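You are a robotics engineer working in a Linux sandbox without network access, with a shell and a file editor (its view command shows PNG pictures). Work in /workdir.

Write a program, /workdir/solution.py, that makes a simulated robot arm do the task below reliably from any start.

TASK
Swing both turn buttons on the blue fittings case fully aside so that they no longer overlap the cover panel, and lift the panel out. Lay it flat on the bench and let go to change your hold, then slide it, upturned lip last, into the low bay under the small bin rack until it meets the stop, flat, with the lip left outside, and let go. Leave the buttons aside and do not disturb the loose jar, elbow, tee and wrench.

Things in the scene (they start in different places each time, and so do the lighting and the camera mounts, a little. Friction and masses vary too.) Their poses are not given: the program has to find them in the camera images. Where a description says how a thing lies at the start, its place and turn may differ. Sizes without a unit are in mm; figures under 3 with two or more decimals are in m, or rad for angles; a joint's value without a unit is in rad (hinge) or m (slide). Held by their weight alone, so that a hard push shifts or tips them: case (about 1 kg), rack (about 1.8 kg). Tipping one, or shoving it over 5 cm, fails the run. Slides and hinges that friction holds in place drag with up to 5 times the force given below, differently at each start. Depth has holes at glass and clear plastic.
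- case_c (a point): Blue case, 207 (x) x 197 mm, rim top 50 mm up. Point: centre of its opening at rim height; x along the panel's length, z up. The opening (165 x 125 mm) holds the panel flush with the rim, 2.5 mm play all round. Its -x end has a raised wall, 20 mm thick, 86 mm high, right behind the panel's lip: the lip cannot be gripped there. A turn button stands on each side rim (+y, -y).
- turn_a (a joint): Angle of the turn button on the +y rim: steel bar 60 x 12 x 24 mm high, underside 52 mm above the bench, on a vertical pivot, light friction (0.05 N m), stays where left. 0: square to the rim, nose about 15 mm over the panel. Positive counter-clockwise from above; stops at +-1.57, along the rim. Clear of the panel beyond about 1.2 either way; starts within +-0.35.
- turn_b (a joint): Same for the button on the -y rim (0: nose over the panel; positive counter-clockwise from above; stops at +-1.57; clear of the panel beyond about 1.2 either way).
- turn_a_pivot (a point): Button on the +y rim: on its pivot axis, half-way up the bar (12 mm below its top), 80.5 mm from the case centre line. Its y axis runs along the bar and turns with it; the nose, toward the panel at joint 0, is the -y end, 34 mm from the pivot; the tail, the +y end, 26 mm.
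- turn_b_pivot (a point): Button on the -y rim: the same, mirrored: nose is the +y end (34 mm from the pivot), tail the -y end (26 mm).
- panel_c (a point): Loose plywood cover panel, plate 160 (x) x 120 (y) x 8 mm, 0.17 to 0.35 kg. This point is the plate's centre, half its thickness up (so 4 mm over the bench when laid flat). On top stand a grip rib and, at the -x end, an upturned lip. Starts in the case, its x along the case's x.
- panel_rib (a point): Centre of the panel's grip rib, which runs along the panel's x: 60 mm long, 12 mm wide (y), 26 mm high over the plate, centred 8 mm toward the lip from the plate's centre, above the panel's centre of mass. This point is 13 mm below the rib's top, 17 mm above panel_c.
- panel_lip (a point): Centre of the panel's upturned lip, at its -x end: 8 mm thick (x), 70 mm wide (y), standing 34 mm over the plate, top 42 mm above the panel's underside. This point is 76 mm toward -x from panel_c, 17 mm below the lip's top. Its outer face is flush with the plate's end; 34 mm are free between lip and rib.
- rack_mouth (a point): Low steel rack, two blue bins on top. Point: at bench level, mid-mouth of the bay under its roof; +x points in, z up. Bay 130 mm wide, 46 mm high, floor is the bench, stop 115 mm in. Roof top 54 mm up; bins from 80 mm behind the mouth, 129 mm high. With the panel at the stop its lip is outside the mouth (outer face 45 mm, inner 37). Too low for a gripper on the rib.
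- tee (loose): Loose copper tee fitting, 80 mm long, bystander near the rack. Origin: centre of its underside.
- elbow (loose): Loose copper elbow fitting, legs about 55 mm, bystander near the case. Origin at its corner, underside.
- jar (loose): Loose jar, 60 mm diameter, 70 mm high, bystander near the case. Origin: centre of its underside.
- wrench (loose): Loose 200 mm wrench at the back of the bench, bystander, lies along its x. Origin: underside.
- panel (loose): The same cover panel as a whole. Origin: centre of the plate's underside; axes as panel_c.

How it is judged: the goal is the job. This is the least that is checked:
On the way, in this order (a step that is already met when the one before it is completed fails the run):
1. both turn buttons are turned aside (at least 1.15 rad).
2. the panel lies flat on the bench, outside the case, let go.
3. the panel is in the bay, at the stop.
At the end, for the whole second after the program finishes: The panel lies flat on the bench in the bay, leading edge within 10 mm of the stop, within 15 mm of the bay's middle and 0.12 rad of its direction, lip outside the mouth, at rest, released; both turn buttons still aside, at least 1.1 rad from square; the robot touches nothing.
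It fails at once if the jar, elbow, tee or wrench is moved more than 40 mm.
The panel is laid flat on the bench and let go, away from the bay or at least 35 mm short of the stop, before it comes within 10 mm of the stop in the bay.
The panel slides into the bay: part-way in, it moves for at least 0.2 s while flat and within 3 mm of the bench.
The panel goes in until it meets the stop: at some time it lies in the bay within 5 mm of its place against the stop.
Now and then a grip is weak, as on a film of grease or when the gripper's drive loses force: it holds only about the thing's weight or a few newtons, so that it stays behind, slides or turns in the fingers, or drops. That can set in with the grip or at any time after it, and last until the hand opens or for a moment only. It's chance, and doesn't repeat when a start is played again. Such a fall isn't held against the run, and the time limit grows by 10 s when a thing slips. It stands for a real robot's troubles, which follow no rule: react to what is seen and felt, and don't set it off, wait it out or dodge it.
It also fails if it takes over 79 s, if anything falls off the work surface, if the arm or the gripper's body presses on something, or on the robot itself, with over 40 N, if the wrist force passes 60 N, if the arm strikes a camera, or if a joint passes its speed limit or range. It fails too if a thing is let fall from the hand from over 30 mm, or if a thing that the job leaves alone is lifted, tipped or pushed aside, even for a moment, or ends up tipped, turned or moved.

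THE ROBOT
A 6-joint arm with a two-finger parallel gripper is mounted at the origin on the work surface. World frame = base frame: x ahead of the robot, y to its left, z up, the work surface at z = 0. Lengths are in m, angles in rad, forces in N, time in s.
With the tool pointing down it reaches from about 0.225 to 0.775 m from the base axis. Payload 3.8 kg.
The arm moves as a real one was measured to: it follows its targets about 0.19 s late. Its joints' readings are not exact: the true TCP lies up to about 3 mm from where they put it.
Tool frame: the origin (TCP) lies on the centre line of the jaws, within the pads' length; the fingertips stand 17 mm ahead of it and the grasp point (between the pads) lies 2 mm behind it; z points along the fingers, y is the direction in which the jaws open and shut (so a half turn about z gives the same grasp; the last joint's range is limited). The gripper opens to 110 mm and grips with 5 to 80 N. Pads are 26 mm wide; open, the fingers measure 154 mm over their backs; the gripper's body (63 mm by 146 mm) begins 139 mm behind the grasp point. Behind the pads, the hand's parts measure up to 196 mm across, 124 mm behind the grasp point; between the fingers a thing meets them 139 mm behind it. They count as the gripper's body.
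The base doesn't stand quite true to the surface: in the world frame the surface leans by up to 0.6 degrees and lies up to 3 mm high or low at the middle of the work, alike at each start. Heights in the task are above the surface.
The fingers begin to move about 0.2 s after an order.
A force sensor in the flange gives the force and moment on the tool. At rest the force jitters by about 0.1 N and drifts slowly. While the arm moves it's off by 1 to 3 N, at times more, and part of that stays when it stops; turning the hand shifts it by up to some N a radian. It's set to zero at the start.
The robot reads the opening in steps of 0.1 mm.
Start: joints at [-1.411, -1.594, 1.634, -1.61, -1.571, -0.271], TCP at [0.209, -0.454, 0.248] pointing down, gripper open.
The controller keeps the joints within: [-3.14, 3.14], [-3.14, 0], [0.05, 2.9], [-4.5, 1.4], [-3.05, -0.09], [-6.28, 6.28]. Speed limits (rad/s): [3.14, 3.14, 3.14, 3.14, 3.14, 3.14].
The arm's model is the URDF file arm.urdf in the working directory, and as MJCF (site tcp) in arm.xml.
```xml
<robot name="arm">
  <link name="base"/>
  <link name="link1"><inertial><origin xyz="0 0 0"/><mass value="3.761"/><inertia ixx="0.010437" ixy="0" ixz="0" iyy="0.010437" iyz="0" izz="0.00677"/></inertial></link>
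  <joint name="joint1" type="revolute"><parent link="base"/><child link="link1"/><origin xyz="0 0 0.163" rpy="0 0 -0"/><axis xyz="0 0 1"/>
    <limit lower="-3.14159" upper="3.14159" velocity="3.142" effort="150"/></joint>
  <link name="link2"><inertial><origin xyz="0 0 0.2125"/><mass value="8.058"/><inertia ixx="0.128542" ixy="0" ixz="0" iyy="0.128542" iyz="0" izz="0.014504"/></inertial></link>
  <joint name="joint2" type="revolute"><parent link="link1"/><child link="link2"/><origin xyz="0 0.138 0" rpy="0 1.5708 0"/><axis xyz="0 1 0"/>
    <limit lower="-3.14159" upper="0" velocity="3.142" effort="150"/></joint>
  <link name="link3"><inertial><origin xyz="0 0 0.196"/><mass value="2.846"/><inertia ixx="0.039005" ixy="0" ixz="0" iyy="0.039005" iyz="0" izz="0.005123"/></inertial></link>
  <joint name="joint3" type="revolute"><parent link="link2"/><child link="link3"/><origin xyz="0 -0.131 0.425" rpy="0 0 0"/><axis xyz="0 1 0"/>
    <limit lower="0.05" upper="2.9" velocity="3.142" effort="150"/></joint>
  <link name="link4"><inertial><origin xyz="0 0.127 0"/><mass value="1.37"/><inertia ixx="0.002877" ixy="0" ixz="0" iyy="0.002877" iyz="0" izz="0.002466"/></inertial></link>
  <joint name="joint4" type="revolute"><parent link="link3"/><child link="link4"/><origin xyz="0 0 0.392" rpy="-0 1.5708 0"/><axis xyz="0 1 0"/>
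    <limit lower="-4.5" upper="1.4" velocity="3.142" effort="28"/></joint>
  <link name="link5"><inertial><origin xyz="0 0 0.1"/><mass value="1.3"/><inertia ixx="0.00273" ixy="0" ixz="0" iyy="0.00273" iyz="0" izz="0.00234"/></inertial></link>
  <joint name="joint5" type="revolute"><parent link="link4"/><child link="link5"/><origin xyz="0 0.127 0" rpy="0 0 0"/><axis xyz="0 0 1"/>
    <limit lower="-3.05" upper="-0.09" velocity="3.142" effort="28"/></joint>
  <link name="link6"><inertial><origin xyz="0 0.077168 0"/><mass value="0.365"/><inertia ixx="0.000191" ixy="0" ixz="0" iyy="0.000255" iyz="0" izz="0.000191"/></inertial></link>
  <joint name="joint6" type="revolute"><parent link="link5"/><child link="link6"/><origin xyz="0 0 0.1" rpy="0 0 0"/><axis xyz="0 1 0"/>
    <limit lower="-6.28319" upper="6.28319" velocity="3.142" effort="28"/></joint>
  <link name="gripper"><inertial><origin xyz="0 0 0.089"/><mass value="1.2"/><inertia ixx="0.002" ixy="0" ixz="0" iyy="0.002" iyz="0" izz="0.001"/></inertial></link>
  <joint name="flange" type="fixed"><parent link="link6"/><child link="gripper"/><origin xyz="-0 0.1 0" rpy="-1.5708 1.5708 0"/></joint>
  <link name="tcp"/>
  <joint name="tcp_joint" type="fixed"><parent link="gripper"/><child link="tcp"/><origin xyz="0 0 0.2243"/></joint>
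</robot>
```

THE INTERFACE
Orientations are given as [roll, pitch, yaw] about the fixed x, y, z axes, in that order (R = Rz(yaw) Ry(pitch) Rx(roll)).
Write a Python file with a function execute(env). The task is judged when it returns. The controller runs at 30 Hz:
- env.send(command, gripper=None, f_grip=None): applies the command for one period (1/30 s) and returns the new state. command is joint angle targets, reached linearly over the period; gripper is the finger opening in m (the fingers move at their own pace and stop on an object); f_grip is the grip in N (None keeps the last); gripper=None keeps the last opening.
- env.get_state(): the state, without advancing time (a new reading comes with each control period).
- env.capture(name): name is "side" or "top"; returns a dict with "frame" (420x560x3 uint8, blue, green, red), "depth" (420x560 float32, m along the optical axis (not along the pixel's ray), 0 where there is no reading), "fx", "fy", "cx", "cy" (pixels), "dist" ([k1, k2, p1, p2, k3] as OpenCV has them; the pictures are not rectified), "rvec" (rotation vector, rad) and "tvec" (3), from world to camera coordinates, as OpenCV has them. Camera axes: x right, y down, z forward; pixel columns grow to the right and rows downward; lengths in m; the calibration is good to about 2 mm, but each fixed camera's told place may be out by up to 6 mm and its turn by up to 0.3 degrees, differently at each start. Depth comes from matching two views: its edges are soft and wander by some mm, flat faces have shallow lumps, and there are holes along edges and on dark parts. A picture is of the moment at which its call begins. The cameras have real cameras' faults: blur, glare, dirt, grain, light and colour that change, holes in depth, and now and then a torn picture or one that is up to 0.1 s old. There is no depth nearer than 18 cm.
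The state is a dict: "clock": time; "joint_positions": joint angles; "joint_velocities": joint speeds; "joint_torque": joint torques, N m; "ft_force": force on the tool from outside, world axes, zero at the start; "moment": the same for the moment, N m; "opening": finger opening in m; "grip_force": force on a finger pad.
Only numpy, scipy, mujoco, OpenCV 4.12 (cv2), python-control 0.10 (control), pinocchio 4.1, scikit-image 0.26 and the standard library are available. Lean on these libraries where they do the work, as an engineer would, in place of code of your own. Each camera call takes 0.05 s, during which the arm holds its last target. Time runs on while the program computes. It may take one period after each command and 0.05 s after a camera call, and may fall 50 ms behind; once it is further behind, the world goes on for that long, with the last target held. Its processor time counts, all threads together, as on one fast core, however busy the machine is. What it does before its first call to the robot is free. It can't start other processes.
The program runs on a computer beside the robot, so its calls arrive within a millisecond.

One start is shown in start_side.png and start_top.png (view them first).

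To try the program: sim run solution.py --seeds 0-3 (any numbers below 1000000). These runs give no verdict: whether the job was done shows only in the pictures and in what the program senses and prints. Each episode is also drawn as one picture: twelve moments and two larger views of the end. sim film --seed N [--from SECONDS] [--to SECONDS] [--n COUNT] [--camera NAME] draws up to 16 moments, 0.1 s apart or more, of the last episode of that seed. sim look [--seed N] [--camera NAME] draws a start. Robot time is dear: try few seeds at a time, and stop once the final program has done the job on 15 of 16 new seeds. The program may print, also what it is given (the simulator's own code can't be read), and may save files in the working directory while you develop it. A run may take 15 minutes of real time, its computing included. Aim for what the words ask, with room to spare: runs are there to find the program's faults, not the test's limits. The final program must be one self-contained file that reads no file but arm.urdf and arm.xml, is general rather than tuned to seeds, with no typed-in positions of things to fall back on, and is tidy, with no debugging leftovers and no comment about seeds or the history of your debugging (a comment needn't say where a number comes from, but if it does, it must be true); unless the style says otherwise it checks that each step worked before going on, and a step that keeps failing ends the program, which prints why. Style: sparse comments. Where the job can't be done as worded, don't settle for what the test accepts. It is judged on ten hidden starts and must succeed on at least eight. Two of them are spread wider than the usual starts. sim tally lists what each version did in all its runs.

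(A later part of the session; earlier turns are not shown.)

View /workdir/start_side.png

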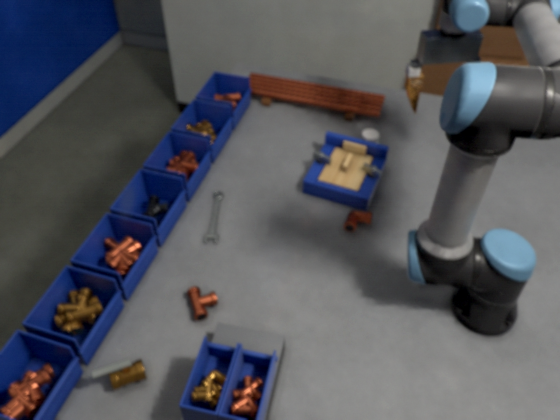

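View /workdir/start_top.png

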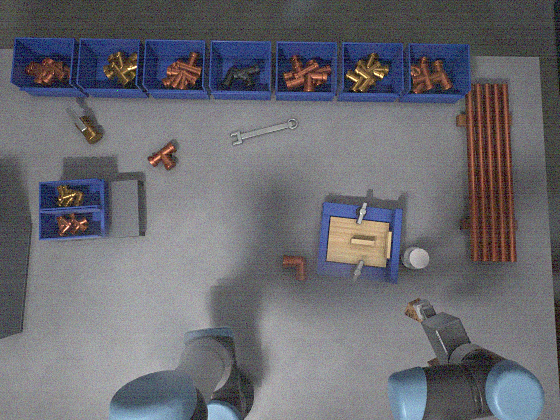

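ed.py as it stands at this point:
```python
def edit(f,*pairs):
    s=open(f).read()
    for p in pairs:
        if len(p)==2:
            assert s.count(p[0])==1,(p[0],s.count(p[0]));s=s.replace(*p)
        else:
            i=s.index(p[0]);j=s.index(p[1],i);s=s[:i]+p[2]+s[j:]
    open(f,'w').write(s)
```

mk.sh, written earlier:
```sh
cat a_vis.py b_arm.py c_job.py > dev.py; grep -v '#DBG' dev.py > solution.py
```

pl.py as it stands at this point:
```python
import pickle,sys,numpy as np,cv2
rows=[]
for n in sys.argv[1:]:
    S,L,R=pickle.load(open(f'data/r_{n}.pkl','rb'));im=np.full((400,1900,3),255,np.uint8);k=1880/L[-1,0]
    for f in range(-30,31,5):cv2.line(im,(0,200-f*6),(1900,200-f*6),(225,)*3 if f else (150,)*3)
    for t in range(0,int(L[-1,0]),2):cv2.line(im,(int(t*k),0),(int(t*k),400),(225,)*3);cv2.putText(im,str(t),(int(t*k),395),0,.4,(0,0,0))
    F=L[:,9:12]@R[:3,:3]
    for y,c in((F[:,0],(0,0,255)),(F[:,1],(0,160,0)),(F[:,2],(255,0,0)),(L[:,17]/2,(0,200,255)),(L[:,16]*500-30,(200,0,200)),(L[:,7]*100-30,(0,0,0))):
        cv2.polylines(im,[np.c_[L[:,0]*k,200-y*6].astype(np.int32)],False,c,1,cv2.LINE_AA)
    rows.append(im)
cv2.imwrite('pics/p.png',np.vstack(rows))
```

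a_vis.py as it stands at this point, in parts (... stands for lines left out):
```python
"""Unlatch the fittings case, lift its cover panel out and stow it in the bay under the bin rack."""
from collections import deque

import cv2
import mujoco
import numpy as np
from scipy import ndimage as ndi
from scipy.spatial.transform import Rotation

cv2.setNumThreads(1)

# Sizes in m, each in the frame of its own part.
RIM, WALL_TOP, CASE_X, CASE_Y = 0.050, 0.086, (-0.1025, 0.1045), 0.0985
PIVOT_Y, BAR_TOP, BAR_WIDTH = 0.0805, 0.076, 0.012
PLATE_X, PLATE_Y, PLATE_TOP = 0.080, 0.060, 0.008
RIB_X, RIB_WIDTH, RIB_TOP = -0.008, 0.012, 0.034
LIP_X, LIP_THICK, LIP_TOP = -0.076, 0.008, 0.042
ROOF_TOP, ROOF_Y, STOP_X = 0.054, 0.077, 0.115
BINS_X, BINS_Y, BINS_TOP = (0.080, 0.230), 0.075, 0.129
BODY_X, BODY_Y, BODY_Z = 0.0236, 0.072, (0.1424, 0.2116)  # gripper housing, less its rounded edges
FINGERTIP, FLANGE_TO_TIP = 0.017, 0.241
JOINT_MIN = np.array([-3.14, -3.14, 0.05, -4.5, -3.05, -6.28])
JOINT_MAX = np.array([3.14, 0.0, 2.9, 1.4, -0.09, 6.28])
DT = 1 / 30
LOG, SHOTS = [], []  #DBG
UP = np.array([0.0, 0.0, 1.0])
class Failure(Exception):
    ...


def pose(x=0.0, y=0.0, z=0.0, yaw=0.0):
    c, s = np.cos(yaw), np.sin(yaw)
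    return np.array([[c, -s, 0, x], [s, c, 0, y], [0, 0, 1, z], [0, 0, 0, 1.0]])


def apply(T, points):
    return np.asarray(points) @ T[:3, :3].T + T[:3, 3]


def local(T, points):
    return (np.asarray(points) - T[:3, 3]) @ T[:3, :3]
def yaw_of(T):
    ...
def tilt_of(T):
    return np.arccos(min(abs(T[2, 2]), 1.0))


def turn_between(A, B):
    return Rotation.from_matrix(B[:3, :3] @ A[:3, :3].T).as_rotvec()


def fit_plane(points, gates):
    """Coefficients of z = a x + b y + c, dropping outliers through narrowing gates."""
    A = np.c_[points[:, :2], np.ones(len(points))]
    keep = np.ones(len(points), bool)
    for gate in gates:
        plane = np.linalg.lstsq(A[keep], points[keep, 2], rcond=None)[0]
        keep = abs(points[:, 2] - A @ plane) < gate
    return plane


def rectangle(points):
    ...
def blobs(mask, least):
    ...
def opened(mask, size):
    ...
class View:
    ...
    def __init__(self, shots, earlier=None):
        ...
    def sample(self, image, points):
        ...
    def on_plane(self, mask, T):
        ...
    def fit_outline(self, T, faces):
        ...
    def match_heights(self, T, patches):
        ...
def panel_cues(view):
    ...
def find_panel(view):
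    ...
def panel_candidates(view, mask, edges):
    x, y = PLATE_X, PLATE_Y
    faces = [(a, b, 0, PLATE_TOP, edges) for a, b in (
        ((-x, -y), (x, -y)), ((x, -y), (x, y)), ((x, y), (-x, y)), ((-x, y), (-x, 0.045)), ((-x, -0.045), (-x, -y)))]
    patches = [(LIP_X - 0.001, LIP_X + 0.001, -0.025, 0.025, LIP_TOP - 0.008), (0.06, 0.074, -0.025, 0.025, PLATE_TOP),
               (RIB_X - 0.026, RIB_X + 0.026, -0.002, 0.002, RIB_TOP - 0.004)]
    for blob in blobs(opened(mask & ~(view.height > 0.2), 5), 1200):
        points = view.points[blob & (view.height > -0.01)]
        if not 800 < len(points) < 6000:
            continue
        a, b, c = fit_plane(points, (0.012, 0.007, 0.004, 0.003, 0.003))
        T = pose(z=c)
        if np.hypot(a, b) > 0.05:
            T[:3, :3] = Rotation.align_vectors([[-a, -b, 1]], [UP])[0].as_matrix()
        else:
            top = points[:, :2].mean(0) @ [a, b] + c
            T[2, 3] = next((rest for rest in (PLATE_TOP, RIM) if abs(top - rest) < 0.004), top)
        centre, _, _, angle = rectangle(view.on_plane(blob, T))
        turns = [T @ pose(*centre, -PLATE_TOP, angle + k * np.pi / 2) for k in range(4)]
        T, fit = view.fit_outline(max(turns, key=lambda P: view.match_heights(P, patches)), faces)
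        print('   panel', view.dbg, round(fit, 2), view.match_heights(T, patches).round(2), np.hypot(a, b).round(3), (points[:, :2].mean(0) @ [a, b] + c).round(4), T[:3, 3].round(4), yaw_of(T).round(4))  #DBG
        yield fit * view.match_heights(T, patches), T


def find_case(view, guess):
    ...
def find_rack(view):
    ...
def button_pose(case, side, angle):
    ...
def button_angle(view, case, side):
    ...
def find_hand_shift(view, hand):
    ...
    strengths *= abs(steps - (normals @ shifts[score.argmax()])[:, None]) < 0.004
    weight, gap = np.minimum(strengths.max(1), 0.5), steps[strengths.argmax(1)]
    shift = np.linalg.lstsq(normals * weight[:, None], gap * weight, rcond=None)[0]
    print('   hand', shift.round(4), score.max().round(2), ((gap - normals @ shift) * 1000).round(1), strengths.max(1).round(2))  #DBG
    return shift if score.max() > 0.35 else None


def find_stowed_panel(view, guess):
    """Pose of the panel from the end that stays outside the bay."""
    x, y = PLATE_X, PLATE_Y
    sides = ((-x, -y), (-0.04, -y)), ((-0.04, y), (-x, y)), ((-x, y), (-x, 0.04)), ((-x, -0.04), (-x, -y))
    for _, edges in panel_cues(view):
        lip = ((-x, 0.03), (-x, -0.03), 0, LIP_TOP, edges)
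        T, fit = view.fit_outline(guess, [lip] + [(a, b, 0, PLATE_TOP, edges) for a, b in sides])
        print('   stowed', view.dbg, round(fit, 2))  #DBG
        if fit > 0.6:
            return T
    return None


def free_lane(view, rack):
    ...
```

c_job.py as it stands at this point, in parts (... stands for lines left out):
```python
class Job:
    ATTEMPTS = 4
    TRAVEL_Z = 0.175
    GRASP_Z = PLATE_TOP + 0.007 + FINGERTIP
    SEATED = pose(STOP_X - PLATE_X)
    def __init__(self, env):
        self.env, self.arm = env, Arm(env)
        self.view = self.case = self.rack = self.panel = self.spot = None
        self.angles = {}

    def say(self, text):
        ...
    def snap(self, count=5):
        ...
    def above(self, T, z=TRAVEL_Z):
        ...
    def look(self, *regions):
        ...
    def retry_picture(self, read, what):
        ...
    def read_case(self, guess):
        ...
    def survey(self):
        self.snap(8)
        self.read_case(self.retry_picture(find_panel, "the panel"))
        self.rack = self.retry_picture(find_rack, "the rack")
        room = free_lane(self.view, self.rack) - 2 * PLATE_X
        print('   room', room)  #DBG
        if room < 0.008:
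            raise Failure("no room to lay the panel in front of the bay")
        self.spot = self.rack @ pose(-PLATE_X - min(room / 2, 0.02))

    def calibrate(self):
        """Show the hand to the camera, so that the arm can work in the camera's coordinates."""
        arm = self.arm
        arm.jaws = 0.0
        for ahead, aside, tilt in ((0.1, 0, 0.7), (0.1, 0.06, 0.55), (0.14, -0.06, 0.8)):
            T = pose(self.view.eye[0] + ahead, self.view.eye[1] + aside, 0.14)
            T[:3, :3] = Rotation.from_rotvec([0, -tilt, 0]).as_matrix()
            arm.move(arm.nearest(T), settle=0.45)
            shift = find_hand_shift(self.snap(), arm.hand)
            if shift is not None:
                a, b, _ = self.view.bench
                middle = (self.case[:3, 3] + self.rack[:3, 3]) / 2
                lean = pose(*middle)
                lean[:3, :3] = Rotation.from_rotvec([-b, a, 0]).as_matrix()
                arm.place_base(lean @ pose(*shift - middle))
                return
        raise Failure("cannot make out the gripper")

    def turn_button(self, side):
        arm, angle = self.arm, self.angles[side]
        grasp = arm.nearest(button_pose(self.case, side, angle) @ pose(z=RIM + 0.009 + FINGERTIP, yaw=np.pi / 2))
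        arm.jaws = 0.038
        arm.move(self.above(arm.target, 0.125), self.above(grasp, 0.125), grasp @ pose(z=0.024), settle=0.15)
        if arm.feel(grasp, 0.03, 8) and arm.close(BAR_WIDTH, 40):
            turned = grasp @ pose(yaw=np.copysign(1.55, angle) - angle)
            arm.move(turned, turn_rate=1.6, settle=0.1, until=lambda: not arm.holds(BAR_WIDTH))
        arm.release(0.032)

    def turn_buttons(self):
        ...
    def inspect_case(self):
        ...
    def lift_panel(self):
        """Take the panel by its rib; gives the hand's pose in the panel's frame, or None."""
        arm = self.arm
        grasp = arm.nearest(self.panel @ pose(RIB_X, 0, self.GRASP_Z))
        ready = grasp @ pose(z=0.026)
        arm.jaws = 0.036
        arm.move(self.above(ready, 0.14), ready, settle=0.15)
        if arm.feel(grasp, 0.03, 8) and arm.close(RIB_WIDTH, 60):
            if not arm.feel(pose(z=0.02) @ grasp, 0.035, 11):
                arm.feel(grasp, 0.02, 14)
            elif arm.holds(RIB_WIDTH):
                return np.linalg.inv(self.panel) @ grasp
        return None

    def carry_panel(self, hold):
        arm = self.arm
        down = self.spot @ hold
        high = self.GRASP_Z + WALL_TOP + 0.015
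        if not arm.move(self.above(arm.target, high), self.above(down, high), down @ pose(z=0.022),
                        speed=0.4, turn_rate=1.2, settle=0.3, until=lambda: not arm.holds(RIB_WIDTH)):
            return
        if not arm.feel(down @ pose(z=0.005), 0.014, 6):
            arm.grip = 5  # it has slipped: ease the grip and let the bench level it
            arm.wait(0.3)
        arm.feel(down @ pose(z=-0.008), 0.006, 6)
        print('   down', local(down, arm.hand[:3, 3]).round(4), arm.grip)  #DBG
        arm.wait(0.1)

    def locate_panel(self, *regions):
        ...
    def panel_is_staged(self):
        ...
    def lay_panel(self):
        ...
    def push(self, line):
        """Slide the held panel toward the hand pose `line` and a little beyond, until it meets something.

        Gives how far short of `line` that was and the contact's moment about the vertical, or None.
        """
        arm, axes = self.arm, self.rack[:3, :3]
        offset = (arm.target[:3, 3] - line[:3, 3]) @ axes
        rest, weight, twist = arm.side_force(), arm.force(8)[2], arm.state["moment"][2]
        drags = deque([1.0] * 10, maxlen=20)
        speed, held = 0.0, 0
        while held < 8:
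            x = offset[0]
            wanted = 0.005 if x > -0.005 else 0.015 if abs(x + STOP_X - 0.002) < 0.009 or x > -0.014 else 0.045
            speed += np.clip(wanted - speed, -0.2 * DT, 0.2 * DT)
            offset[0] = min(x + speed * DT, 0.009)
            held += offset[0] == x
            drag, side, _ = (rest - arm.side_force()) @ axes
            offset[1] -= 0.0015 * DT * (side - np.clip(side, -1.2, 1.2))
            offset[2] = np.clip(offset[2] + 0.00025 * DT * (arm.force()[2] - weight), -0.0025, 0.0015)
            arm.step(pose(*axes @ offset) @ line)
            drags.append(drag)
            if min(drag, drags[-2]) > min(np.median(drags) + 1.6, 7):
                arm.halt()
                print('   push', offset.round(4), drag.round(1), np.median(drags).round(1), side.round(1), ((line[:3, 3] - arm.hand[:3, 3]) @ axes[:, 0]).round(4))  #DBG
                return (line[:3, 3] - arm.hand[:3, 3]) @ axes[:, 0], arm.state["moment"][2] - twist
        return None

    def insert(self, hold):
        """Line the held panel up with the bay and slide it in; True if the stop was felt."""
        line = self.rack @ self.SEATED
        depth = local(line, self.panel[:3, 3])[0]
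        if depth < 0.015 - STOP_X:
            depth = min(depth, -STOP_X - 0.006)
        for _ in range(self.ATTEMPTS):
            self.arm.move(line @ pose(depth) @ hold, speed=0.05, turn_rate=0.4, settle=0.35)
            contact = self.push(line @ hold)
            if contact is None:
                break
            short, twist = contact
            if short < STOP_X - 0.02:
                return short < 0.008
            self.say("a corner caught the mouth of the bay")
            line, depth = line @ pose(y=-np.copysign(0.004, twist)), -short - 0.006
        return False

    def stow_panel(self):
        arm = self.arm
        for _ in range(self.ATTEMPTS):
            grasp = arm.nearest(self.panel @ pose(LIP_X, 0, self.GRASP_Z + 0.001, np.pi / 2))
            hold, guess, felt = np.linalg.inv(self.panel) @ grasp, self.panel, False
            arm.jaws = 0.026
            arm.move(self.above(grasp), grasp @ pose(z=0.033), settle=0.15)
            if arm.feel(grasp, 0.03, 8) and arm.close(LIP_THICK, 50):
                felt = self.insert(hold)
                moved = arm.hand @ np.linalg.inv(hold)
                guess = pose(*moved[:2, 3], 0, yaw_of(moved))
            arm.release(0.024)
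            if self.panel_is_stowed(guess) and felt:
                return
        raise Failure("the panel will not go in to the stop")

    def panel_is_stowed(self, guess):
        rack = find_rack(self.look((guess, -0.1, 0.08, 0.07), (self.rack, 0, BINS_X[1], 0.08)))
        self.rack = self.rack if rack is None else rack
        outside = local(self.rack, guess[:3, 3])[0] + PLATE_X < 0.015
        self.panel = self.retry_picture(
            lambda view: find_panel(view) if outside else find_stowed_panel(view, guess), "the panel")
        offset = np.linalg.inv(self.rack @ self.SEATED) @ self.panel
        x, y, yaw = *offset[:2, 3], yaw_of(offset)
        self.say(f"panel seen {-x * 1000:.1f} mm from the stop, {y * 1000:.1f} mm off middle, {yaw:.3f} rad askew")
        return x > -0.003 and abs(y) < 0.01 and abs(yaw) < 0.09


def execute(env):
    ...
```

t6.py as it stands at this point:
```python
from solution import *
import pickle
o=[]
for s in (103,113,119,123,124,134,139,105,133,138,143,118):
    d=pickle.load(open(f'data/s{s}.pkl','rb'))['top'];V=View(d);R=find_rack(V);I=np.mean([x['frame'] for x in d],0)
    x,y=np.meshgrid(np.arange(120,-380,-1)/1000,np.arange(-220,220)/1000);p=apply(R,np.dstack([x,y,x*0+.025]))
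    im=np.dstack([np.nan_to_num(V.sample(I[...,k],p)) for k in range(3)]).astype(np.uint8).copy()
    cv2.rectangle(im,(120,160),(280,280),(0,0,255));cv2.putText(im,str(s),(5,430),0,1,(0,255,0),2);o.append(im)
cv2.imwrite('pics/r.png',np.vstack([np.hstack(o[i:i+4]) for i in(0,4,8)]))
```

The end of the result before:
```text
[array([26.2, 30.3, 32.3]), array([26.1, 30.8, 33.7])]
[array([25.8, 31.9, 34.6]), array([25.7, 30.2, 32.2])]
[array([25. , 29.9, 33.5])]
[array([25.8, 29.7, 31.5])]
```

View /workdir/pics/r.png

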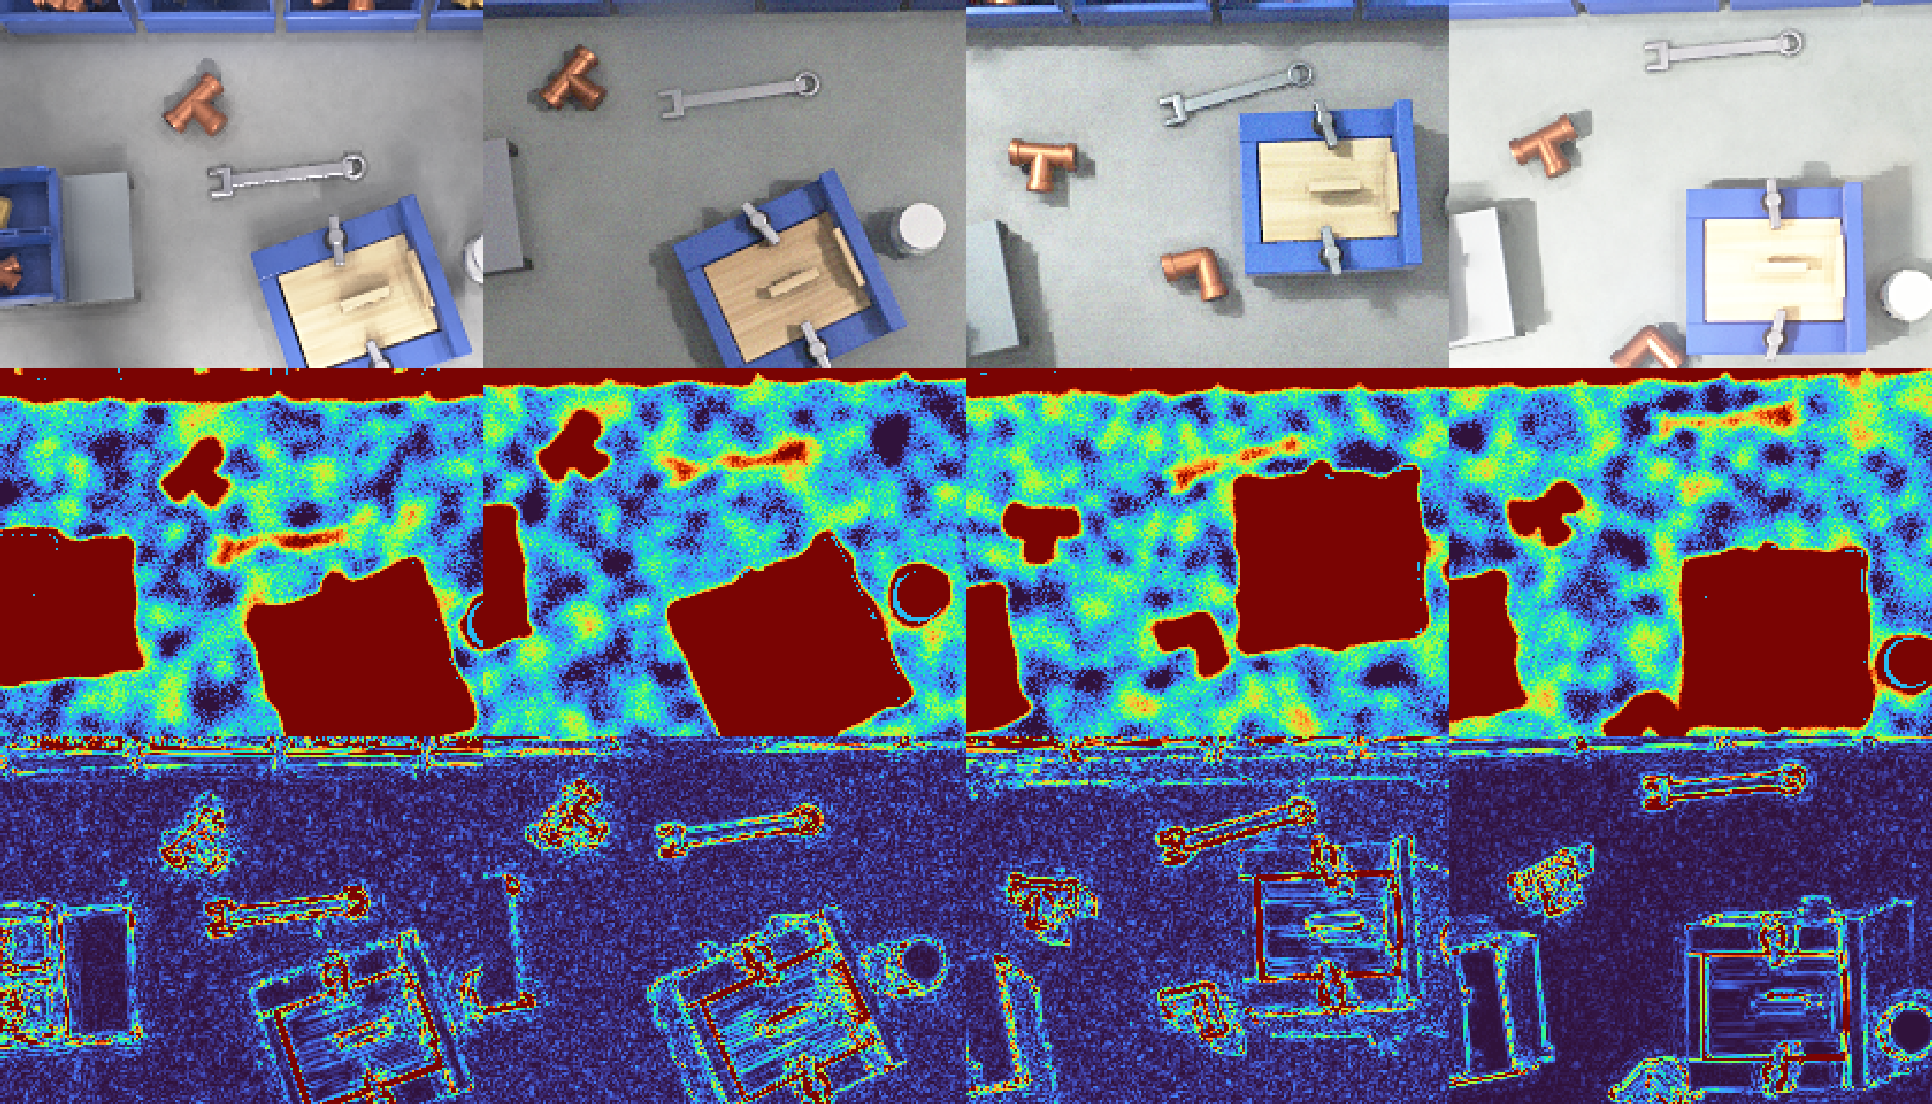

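```bash
cd /workdir; cat > t8.py <<'E'
import pickle,sys,numpy as np,cv2
rows=[]
for n in sys.argv[3:]:
    S,L,R=pickle.load(open(f'data/r_{n}.pkl','rb'));a,b=map(float,sys.argv[1:3]);L=L[(L[:,0]>a)&(L[:,0]<b)];t=(L[:,0]-a)*1800/(b-a)
    im=np.full((300,1800,3),255,np.uint8)
    for f in range(-4,5):cv2.line(im,(0,150-f*35),(1900,150-f*35),(225,)*3 if f else (150,)*3)
    for k in range(int(a),int(b)):cv2.putText(im,str(k),(int((k-a)*1800/(b-a)),295),0,.4,(0,0,0))
    for y,c in((L[:,11],(255,190,190)),(-L[:,13]/.24,(0,0,200)),(L[:,12]/.24,(0,150,0)),(L[:,14]*10,(0,0,0)),(L[:,17]/20,(0,200,255))):
        cv2.polylines(im,[np.c_[t,150-y*35].astype(np.int32)],False,c,1,cv2.LINE_AA)
    rows.append(im)
cv2.imwrite('pics/p.png',np.vstack(rows))
E
python3 t8.py 0 15 141590 143101 164218 162811
```

View /workdir/pics/p.png

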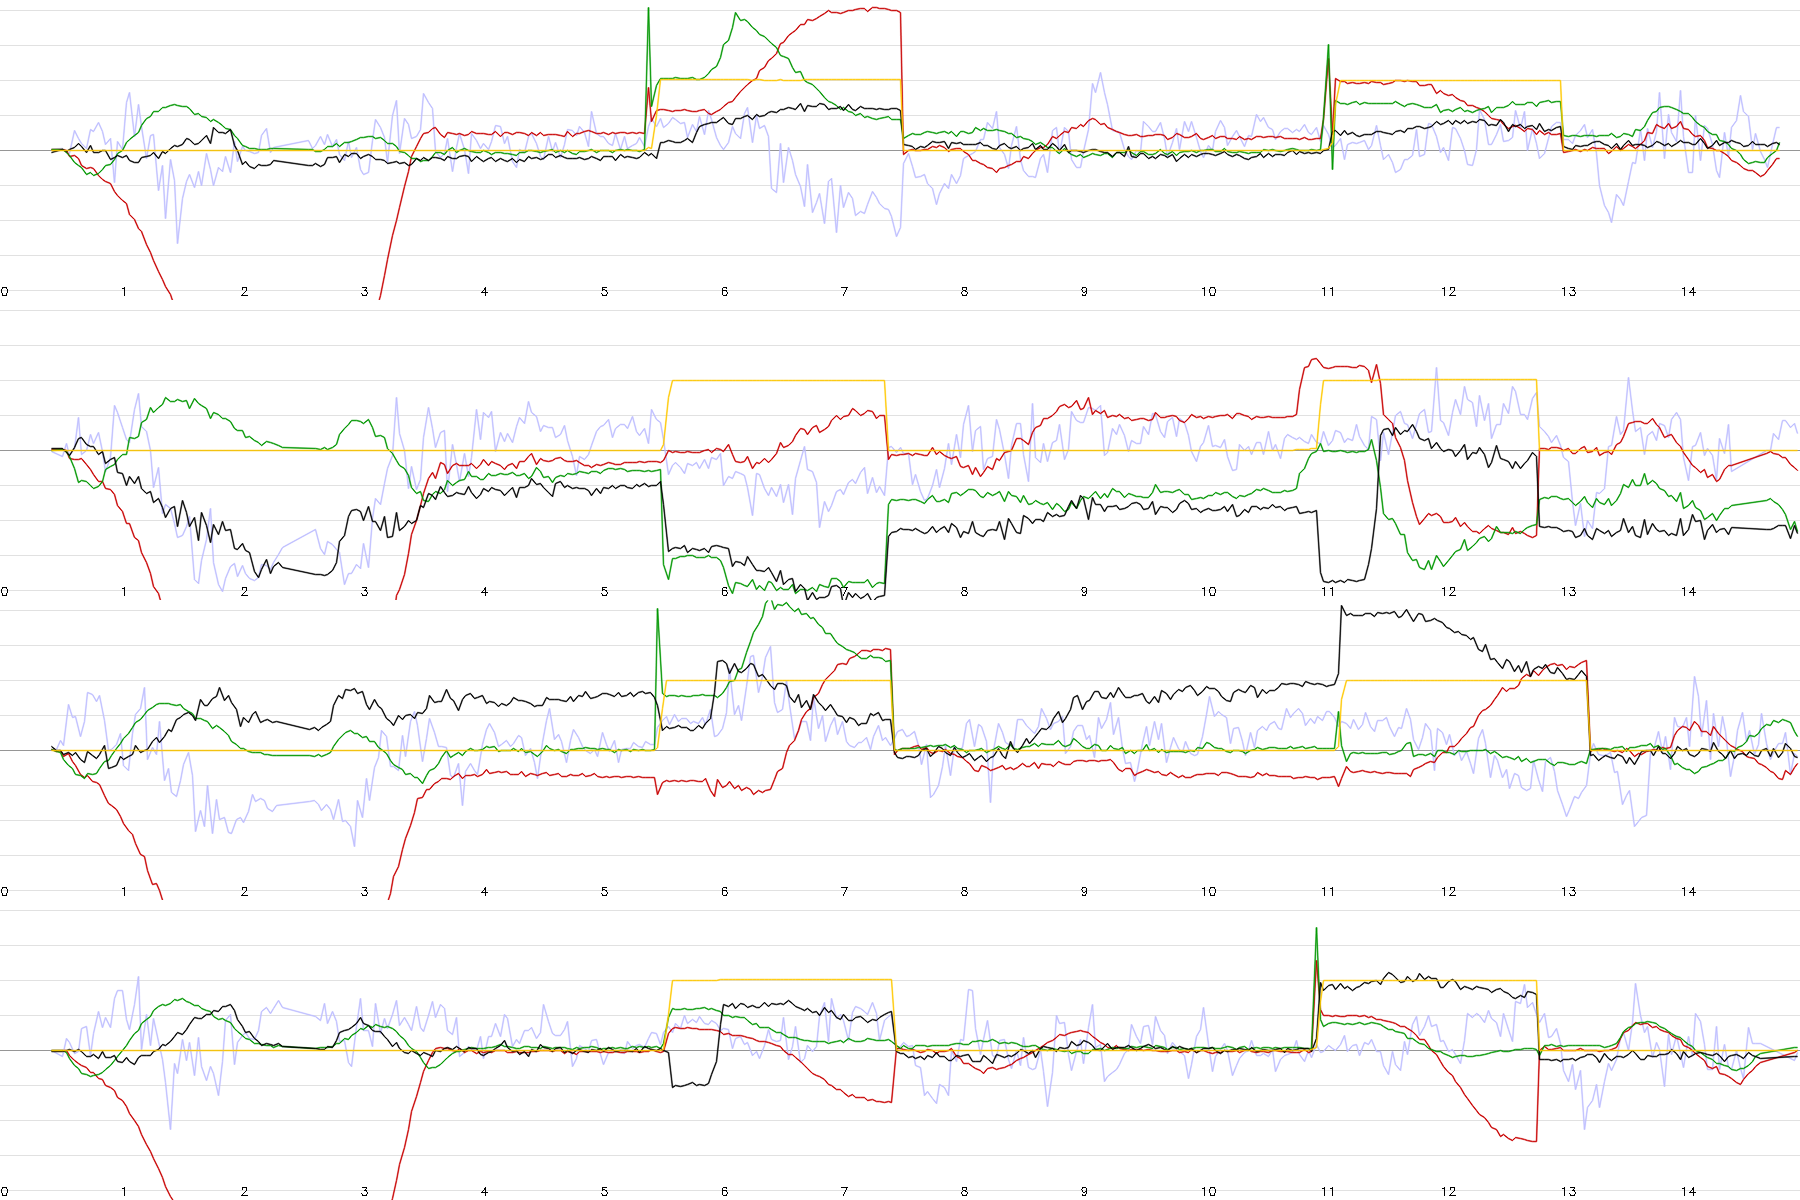

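```bash
cd /workdir; python3 - <<'E'
from ed import edit
s=open('a_vis.py').read()
s=s[:s.index('def find_stowed_panel')]+'''def find_panel_in_bay(view, rack, guess):
    """Pose of the flat panel from the part that is outside the bay."""
    x, y, mouth = PLATE_X, PLATE_Y, local(guess, rack[:3, 3])[0] - 0.005
    sides = ((-x, -y), (mouth, -y)), ((mouth, y), (-x, y)), ((-x, y), (-x, 0.04)), ((-x, -0.04), (-x, -y))
    patches = [(-0.07, -0.05, 0.045 * s, 0.053 * s, PLATE_TOP) for s in (1, -1)] + [LIP_PATCH]
    for _, edges in panel_cues(view):
        lip = ((-x, 0.03), (-x, -0.03), 0, LIP_TOP, edges)
        T, fit = view.fit_outline(guess, [lip] + [(a, b, 0, PLATE_TOP, edges) for a, b in sides])
        print('   stowed', view.dbg, round(fit, 2), view.match_heights(T, patches).round(2), local(rack, T[:3, 3]).round(4))  #DBG
        if fit * view.match_heights(T, patches) > 0.5:
            return T
    return None


def find_obstacles(view):
    """Points (x, y, top height) of everything that stands on the bench."""
    height = cv2.blur(np.nan_to_num(view.height).astype(np.float32), (3, 3))
    top = ndi.maximum_filter(height, 7)
    tall = (top > 0.015) & (abs(view.warmth) > 0.25 * view.grey) | (ndi.minimum_filter(height, 5) > 0.015)

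    # A flat tool hardly shows in depth, but its fine detail sets it off from the plain bench.
    shade = np.log(view.grey + 0.05)
    detail = cv2.blur(abs(cv2.GaussianBlur(shade, (0, 0), 0.6) - cv2.medianBlur(shade, 5)), (3, 3))
    busy = ndi.binary_closing(detail > np.median(detail) * 1.6 + 0.012, np.ones((5, 5))) & (top < 0.015)
    flat = np.zeros_like(tall)
    for blob in blobs(opened(busy, 3), 100):
        if np.median(height[blob]) > 0.002:
            flat |= blob
    top[flat] = 0.007

    mask = tall | ndi.binary_erosion(flat)
    feet, top = view.on_plane(mask, pose()), top[mask]
    return np.vstack([np.c_[(feet + (view.eye - feet) * (share * top / view.eye[2])[:, None])[:, :2], top]
                      for share in (0.6, 1)])


def plan_entry(lane, lead):
    """Thread the panel's nose `lead` deep into the bay, over the obstacles in the lane.

    Searches nose position and pitch in the bay's middle plane. Gives rows (x, z, pitch, clearance), or None.
    """
    cell, origin = 0.001, -0.25
    x, z = np.meshgrid(np.arange(origin, 0.25, cell), np.arange(0, 0.35, cell), indexing="ij")
    skyline = np.zeros(len(x))
    lane = lane[lane[:, 0] > origin]
    np.maximum.at(skyline, np.rint((lane[:, 0] - origin) / cell).astype(int), lane[:, 2])
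    solid = ((z < ndi.maximum_filter1d(skyline, 3)[:, None])
             | (z >= BAY_TOP) & ((x >= 0) & (z <= ROOF_TOP) | (x >= BINS_X[0]) & (z <= BINS_TOP)))
    distance = ndi.distance_transform_edt(~solid) * cell

    # Side view of the panel and the hand on its rib: distance behind the nose, height over the underside.
    rib, finger = PLATE_X - RIB_X - RIB_LENGTH / 2, PLATE_X - rib_grasp_x(lead) - 0.015
    corners = np.array([(2 * PLATE_X, LIP_TOP), (2 * PLATE_X, 0), (0, 0), (0, PLATE_TOP), (rib, PLATE_TOP),
                        (rib, RIB_TOP), (finger, RIB_TOP), (finger, 0.1), (finger - 0.02, 0.17)])
    outline = np.vstack([np.linspace(a, b, int(np.linalg.norm(b - a) / 0.004) + 2)
                         for a, b in zip(corners, corners[1:])])
    xs, zs, pitches = np.arange(lead, -0.03, -0.002), np.arange(0.004, 0.09, 0.002), np.arange(0, 0.41, 0.02)
    clearance = np.empty((len(xs), len(zs), len(pitches)))
    for k, pitch in enumerate(pitches):
        dx, dz = outline @ [-np.cos(pitch), np.sin(pitch)], outline @ [np.sin(pitch), np.cos(pitch)]
        i, j = (np.rint(v / cell).astype(int) for v in (xs[:, None] + dx - origin, zs[:, None] + dz))
        clearance[..., k] = distance[i[:, None], j[None]].min(2)
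    cost = 1 + (0.01 / np.maximum(clearance, 1e-4)) ** 3
    i, j, k = np.transpose(route_through_array(cost, (len(xs) - 1, len(zs) - 1, 0), (0, 0, 0))[0])
    print('   entry', len(i), 'lead', round(lead, 3), 'clear', clearance[i, j, k].min().round(4), 'pitch', pitches[k].max())  #DBG
    if clearance[i, j, k].min() < 0.0014:
        return None
    return ndi.gaussian_filter1d(np.c_[xs[i], zs[j], pitches[k], clearance[i, j, k]], 1, axis=0, mode="nearest")


def rib_grasp_x(lead):
    """Where to grip the rib so that the fingers stay outside the bay with the nose `lead` deep in it."""
    return min(RIB_X, PLATE_X - lead - 0.024)
'''
open('a_vis.py','w').write(s)
edit('a_vis.py',
("import Rotation\n","import Rotation\nfrom skimage.graph import route_through_array\n"),
("RIB_X, RIB_WIDTH, RIB_TOP = -0.008, 0.012","RIB_X, RIB_LENGTH, RIB_WIDTH, RIB_TOP = -0.008, 0.060, 0.012"),
("ROOF_TOP, ROOF_Y, STOP_X = 0.054","LIP_PATCH = (LIP_X - 0.001, LIP_X + 0.001, -0.025, 0.025, LIP_TOP - 0.008)\nBAY_TOP, ROOF_TOP, ROOF_Y, STOP_X = 0.046, 0.054"),
("[(LIP_X - 0.001, LIP_X + 0.001, -0.025, 0.025, LIP_TOP - 0.008), (0.06","[LIP_PATCH, (0.06"),
("def apply(",'''def leaned(about_x=0.0, about_y=0.0):
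    T = np.eye(4)
    T[:3, :3] = Rotation.from_rotvec([about_x, about_y, 0]).as_matrix()
    return T


def apply('''))
edit('c_job.py',
("self.panel = self.spot = None","self.panel = None\n        self.obstacles = self.room = self.lead = self.spot = self.entry = None"),
("        room = free_lane","    def calibrate",'''        self.plan_laying()

    def plan_laying(self):
        """Lay the panel before the mouth where the bench is free, else with its nose already in the bay."""
        self.obstacles = find_obstacles(self.view)
        lane = local(self.rack, self.obstacles)
        lane = lane[(lane[:, 0] < -0.035) & (abs(lane[:, 1]) < PLATE_Y + 0.008)]
        self.room = -lane[:, 0].max(initial=-1) - 2 * PLATE_X
        self.lead = max(0.03 - self.room, -0.02)
        print('   room', round(self.room, 3))  #DBG
        if self.lead > -0.01:
            self.lead = np.clip(self.lead, 0.022, 0.072)
            self.entry = plan_entry(lane, self.lead)
            if self.entry is None:
                raise Failure("something lies too close before the bay to get the panel in without touching it")
        self.spot = self.nose_at(self.lead)

    def nose_at(self, x, z=0.0, pitch=0.0):
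        return self.rack @ pose(x, 0, z) @ leaned(about_y=pitch) @ pose(-PLATE_X)

    def lead_of(self, panel):
        return local(self.rack, apply(panel, [PLATE_X, 0, 0]))[0]

'''),
("""aside, 0.14)
            T[:3, :3] = Rotation.from_rotvec([0, -tilt, 0]).as_matrix()
""","aside, 0.14) @ leaned(about_y=-tilt)\n"),
("                lean = pose(*middle)","                return\n","                arm.place_base(pose(*middle) @ leaned(-b, a) @ pose(*shift - middle))\n"),
("        if arm.feel(grasp, 0.03, 8) and arm.close(BAR","        arm.release(0.032)",'''        reached, rest = arm.feel(grasp, 0.03, 8), arm.side_force()
        if reached and arm.close(BAR_WIDTH, 40):
            turned, give = grasp @ pose(yaw=np.copysign(1.55, angle) - angle), np.zeros(3)
            for T in [*arm.path([turned], 0.1, 1.1), *4 * [turned]]:
                give += 0.0015 * DT * beyond(arm.side_force() - rest, 0.4)  # yield, or the case gets dragged along
                arm.step(pose(*np.clip(give, -0.008, 0.008)) @ T)
                if not arm.holds(BAR_WIDTH):
                    break
            print('   give', give.round(4))  #DBG
'''),
("pose(RIB_X, 0, self.GRASP_Z)","pose(rib_grasp_x(self.lead), 0, self.GRASP_Z)"),
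("    def carry_panel","    def push",'''    def carry_panel(self, goal):
        """False if the panel was lost on the way."""
        arm, high = self.arm, self.GRASP_Z + WALL_TOP + 0.015
        return arm.move(self.above(arm.target, high), self.above(goal, high), goal,
                        speed=0.4, turn_rate=1.2, settle=0.3, until=lambda: not arm.holds(RIB_WIDTH))

    def thread_panel(self, hold):
        """Follow the planned entry, slowly where it is tight; back out and give False on a touch."""
        arm = self.arm
        times = np.cumsum(1 / np.clip(1500 * self.entry[:, 3], 9, 24))
        trail, loads = [], deque(maxlen=6)
        for t in np.arange(times[0], times[-1] + 0.3, DT):
            trail.append(self.nose_at(*(np.interp(t, times, column) for column in self.entry.T[:3])) @ hold)
            arm.step(trail[-1])
            loads.append(np.r_[arm.side_force()[:2], arm.force(2)[2]])
            if np.any(abs(loads[-1] - loads[0]) > [2.2, 2.2, 5]) or not arm.holds(RIB_WIDTH):
                self.say("the panel touched something on its way into the mouth")
                print('   touch', loads[-1] - loads[0], t, times[-1])  #DBG
                for T in trail[-3::-2]:
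                    arm.step(T)
                return False
        return True

    def free_spot(self):
        """The nearest patch of bench with room all round the panel."""
        x, y = np.meshgrid(np.arange(0.2, 0.6, 0.02), np.arange(-0.4, 0.4, 0.02))
        places = np.c_[x.ravel(), y.ravel()][np.hypot(x, y).ravel() > 0.28]
        room = np.minimum(KDTree(self.obstacles[:, :2]).query(places)[0], 0.125)
        best = np.argmax(room - 0.01 * np.linalg.norm(places - self.spot[:2, 3], axis=1))
        return pose(*places[best], 0, yaw_of(self.rack))

    def set_down(self, hold):
        """Bring the held panel to its spot or, if it will not thread in, to a free patch for a fresh grip."""
        arm, down, threaded = self.arm, self.spot @ hold, False
        if self.entry is not None:
            threaded = self.carry_panel(self.nose_at(*self.entry[0, :3]) @ hold) and self.thread_panel(hold)
            if not threaded:
                down = self.free_spot() @ hold
        if not threaded:
            if not self.carry_panel(down @ pose(z=0.022)):
                return
            if not arm.feel(down @ pose(z=0.005), 0.014, 6):
                arm.grip = 5  # it has slipped: ease the grip and let the bench level it
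                arm.wait(0.3)
        arm.feel(down @ pose(z=-0.008), 0.006, 6)
        print('   down', local(down, arm.hand[:3, 3]).round(4), arm.grip)  #DBG
        arm.wait(0.1)

    def read_panel(self, view, guess):
        in_bay = self.lead_of(guess) > 0.015 and abs(local(self.rack, guess[:3, 3])[1]) < 0.02
        panel = find_panel_in_bay(view, self.rack, guess) if in_bay else None
        return find_panel(view) if panel is None else panel

    def locate_panel(self, hold, *regions):
        """Step back and find the panel, which the hand last had in this hold."""
        guess = self.panel if hold is None else self.arm.hand @ np.linalg.inv(hold)
        guess = pose(*guess[:2, 3], 0, yaw_of(guess))
        self.panel = self.read_panel(self.look((guess, -0.1, 0.1, 0.08), *regions), guess)
        if self.panel is None:
            self.look((self.case, -0.14, 0.2, 0.14), (guess, -0.16, 0.16, 0.13))
            self.panel = self.retry_picture(lambda view: self.read_panel(view, guess), "the panel")

    def lay_panel(self):
        self.panel = self.retry_picture(find_panel, "the panel")
        for _ in range(self.ATTEMPTS):
            hold = self.lift_panel()
            if hold is not None:
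                self.set_down(hold)
            self.arm.release(0.034)
            self.locate_panel(hold)
            offset = np.linalg.inv(self.spot) @ self.panel
            if all(abs(offset[:3, 3]) < [0.025, 0.015, 0.004]) and abs(yaw_of(offset)) < 0.15 and tilt_of(offset) < 0.04:
                self.say("panel lies flat on the bench, let go")
                return
            self.say("panel did not arrive at the bay")
        raise Failure("cannot lay the panel on the bench at the bay")

'''),
("(side - np.clip(side, -1.2, 1.2))","beyond(side, 1.2)"),
("        depth = local(line","            contact =",'''        lead = self.lead_of(self.panel)
        for _ in range(self.ATTEMPTS):
            if lead < 0.015:
                lead = min(lead, max(-0.006, 0.02 - self.room))
            self.arm.move(line @ pose(lead - STOP_X) @ hold, speed=0.05, turn_rate=0.4, settle=0.35)
'''),
("if short < STOP_X - 0.02:","if short < STOP_X - 0.015:"),
("line, depth = line @ pose(y=-np.copysign(0.004, twist)), -short - 0.006","line, lead = line @ pose(y=-np.copysign(0.004, twist)), STOP_X - short"),
("    def stow_panel","        offset = np.linalg.inv(self.rack @ self.SEATED)",'''    def stow_panel(self):
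        arm = self.arm
        for _ in range(self.ATTEMPTS):
            grasp = arm.nearest(self.panel @ pose(LIP_X, 0, self.GRASP_Z + 0.006, np.pi / 2))
            hold = np.linalg.inv(self.panel) @ grasp
            arm.jaws = 0.024
            arm.move(self.above(grasp), grasp @ pose(z=0.028), settle=0.15)
            felt = arm.feel(grasp, 0.025, 6) and arm.close(LIP_THICK, 50) and self.insert(hold)
            arm.release(0.022)
            self.locate_panel(hold, (self.rack, 0, BINS_X[1], 0.08))
            if self.panel_is_stowed() and felt:
                return
        raise Failure("the panel will not go in to the stop")

    def panel_is_stowed(self):
        rack = find_rack(self.view)
        self.rack = self.rack if rack is None else rack
'''))
edit('a_vis.py',("from scipy.spatial.tr","from scipy.spatial import KDTree\nfrom scipy.spatial.tr"),
("def fit_plane",'''def beyond(value, band):
    return value - np.clip(value, -band, band)


def fit_plane'''),("np.hypot(a, b) > 0.05","np.hypot(a, b) > 0.065"))
E
sh mk.sh; cat > t9.py <<'E'
from dev import *
import pickle,time,io,contextlib
o=[]
for s in (103,113,119,123,124,134,139,105,133,138,143,118,0,1,2,3,4,5,6,7):
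    d=pickle.load(open(f'data/s{s}.pkl','rb'))['top'];J=Job.__new__(Job);J.view=V=View(d);J.entry=None
    with contextlib.redirect_stdout(io.StringIO()):J.rack=R=find_rack(V)
    print(s,end='');t=time.process_time()
    try:J.plan_laying()
    except Failure as e:print(e)
    if s==119:print(time.process_time()-t,(J.entry[::5]*1000).round().T)
    I=np.mean([x['frame'] for x in d],0)
    x,y=np.meshgrid(np.arange(50,-550,-1.5)/1000,np.arange(-330,150,1.5)/1000);p=apply(R,np.dstack([x,y,x*0+.02]))
    im=np.dstack([np.nan_to_num(V.sample(I[...,k],p)) for k in range(3)]).astype(np.uint8).copy()
    for q in local(R,J.obstacles)*1000:
        u,v=int((50-q[0])/1.5),int((q[1]+330)/1.5)
        if 0<=u<400 and 0<=v<320:im[v,u]=(0,255,0) if q[2]>10 else (255,0,255)
    cv2.rectangle(im,(33,180),(140,260),(0,0,255));cv2.putText(im,str(s),(5,310),0,1,(0,255,255),2);o.append(im)
cv2.imwrite('pics/r.png',np.vstack([np.hstack(o[i:i+5]) for i in(0,5,10,15)]))
E
python3 t9.py
```

View /workdir/pics/r.png

```text
103   room -0.057
   entry 74 lead 0.072 clear 0.0 pitch 0.24
something lies too close before the bay to get the panel in without touching it
113   room -0.067
   entry 75 lead 0.072 clear 0.004 pitch 0.3
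119   room -0.046
   entry 78 lead 0.072 clear 0.004 pitch 0.24
0.27362668 [[-28. -28. -28. -28. -26. -22. -12.  -2.   8.  18.  28.  38.  48.  52.
   58.  68.]
 [ 87.  78.  68.  58.  48.  38.  28.  21.  18.  17.  16.  18.  20.  12.
    4.   4.]
 [  7. 100. 160. 160. 179. 220. 240. 240. 240. 240. 226. 186. 100.  33.
    0.   0.]
 [ 40.  37.  31.  28.  25.  20.  14.  16.  16.  16.  15.  13.   6.   5.
    8.   8.]]
123   room -0.019
   entry 61 lead 0.049 clear 0.012 pitch 0.2
124   room -0.001
   entry 51 lead 0.031 clear 0.0128 pitch 0.14
134   room -0.011
   entry 57 lead 0.041 clear 0.0141 pitch 0.18
139   room -0.045
   entry 80 lead 0.072 clear 0.005 pitch 0.22
105   room 0.008
   entry 47 lead 0.022 clear 0.013 pitch 0.1
133   room 0.018
   entry 46 lead 0.022 clear 0.012 pitch 0.06
138   room 0.021
   entry 46 lead 0.022 clear 0.0128 pitch 0.06
143   room 0.053
118   room 0.047
0   room 0.128
1   room 0.121
2   room 0.153
3   room 0.053
4   room 0.111
5   room 0.152
6   room 0.274
7   room 0.794
```

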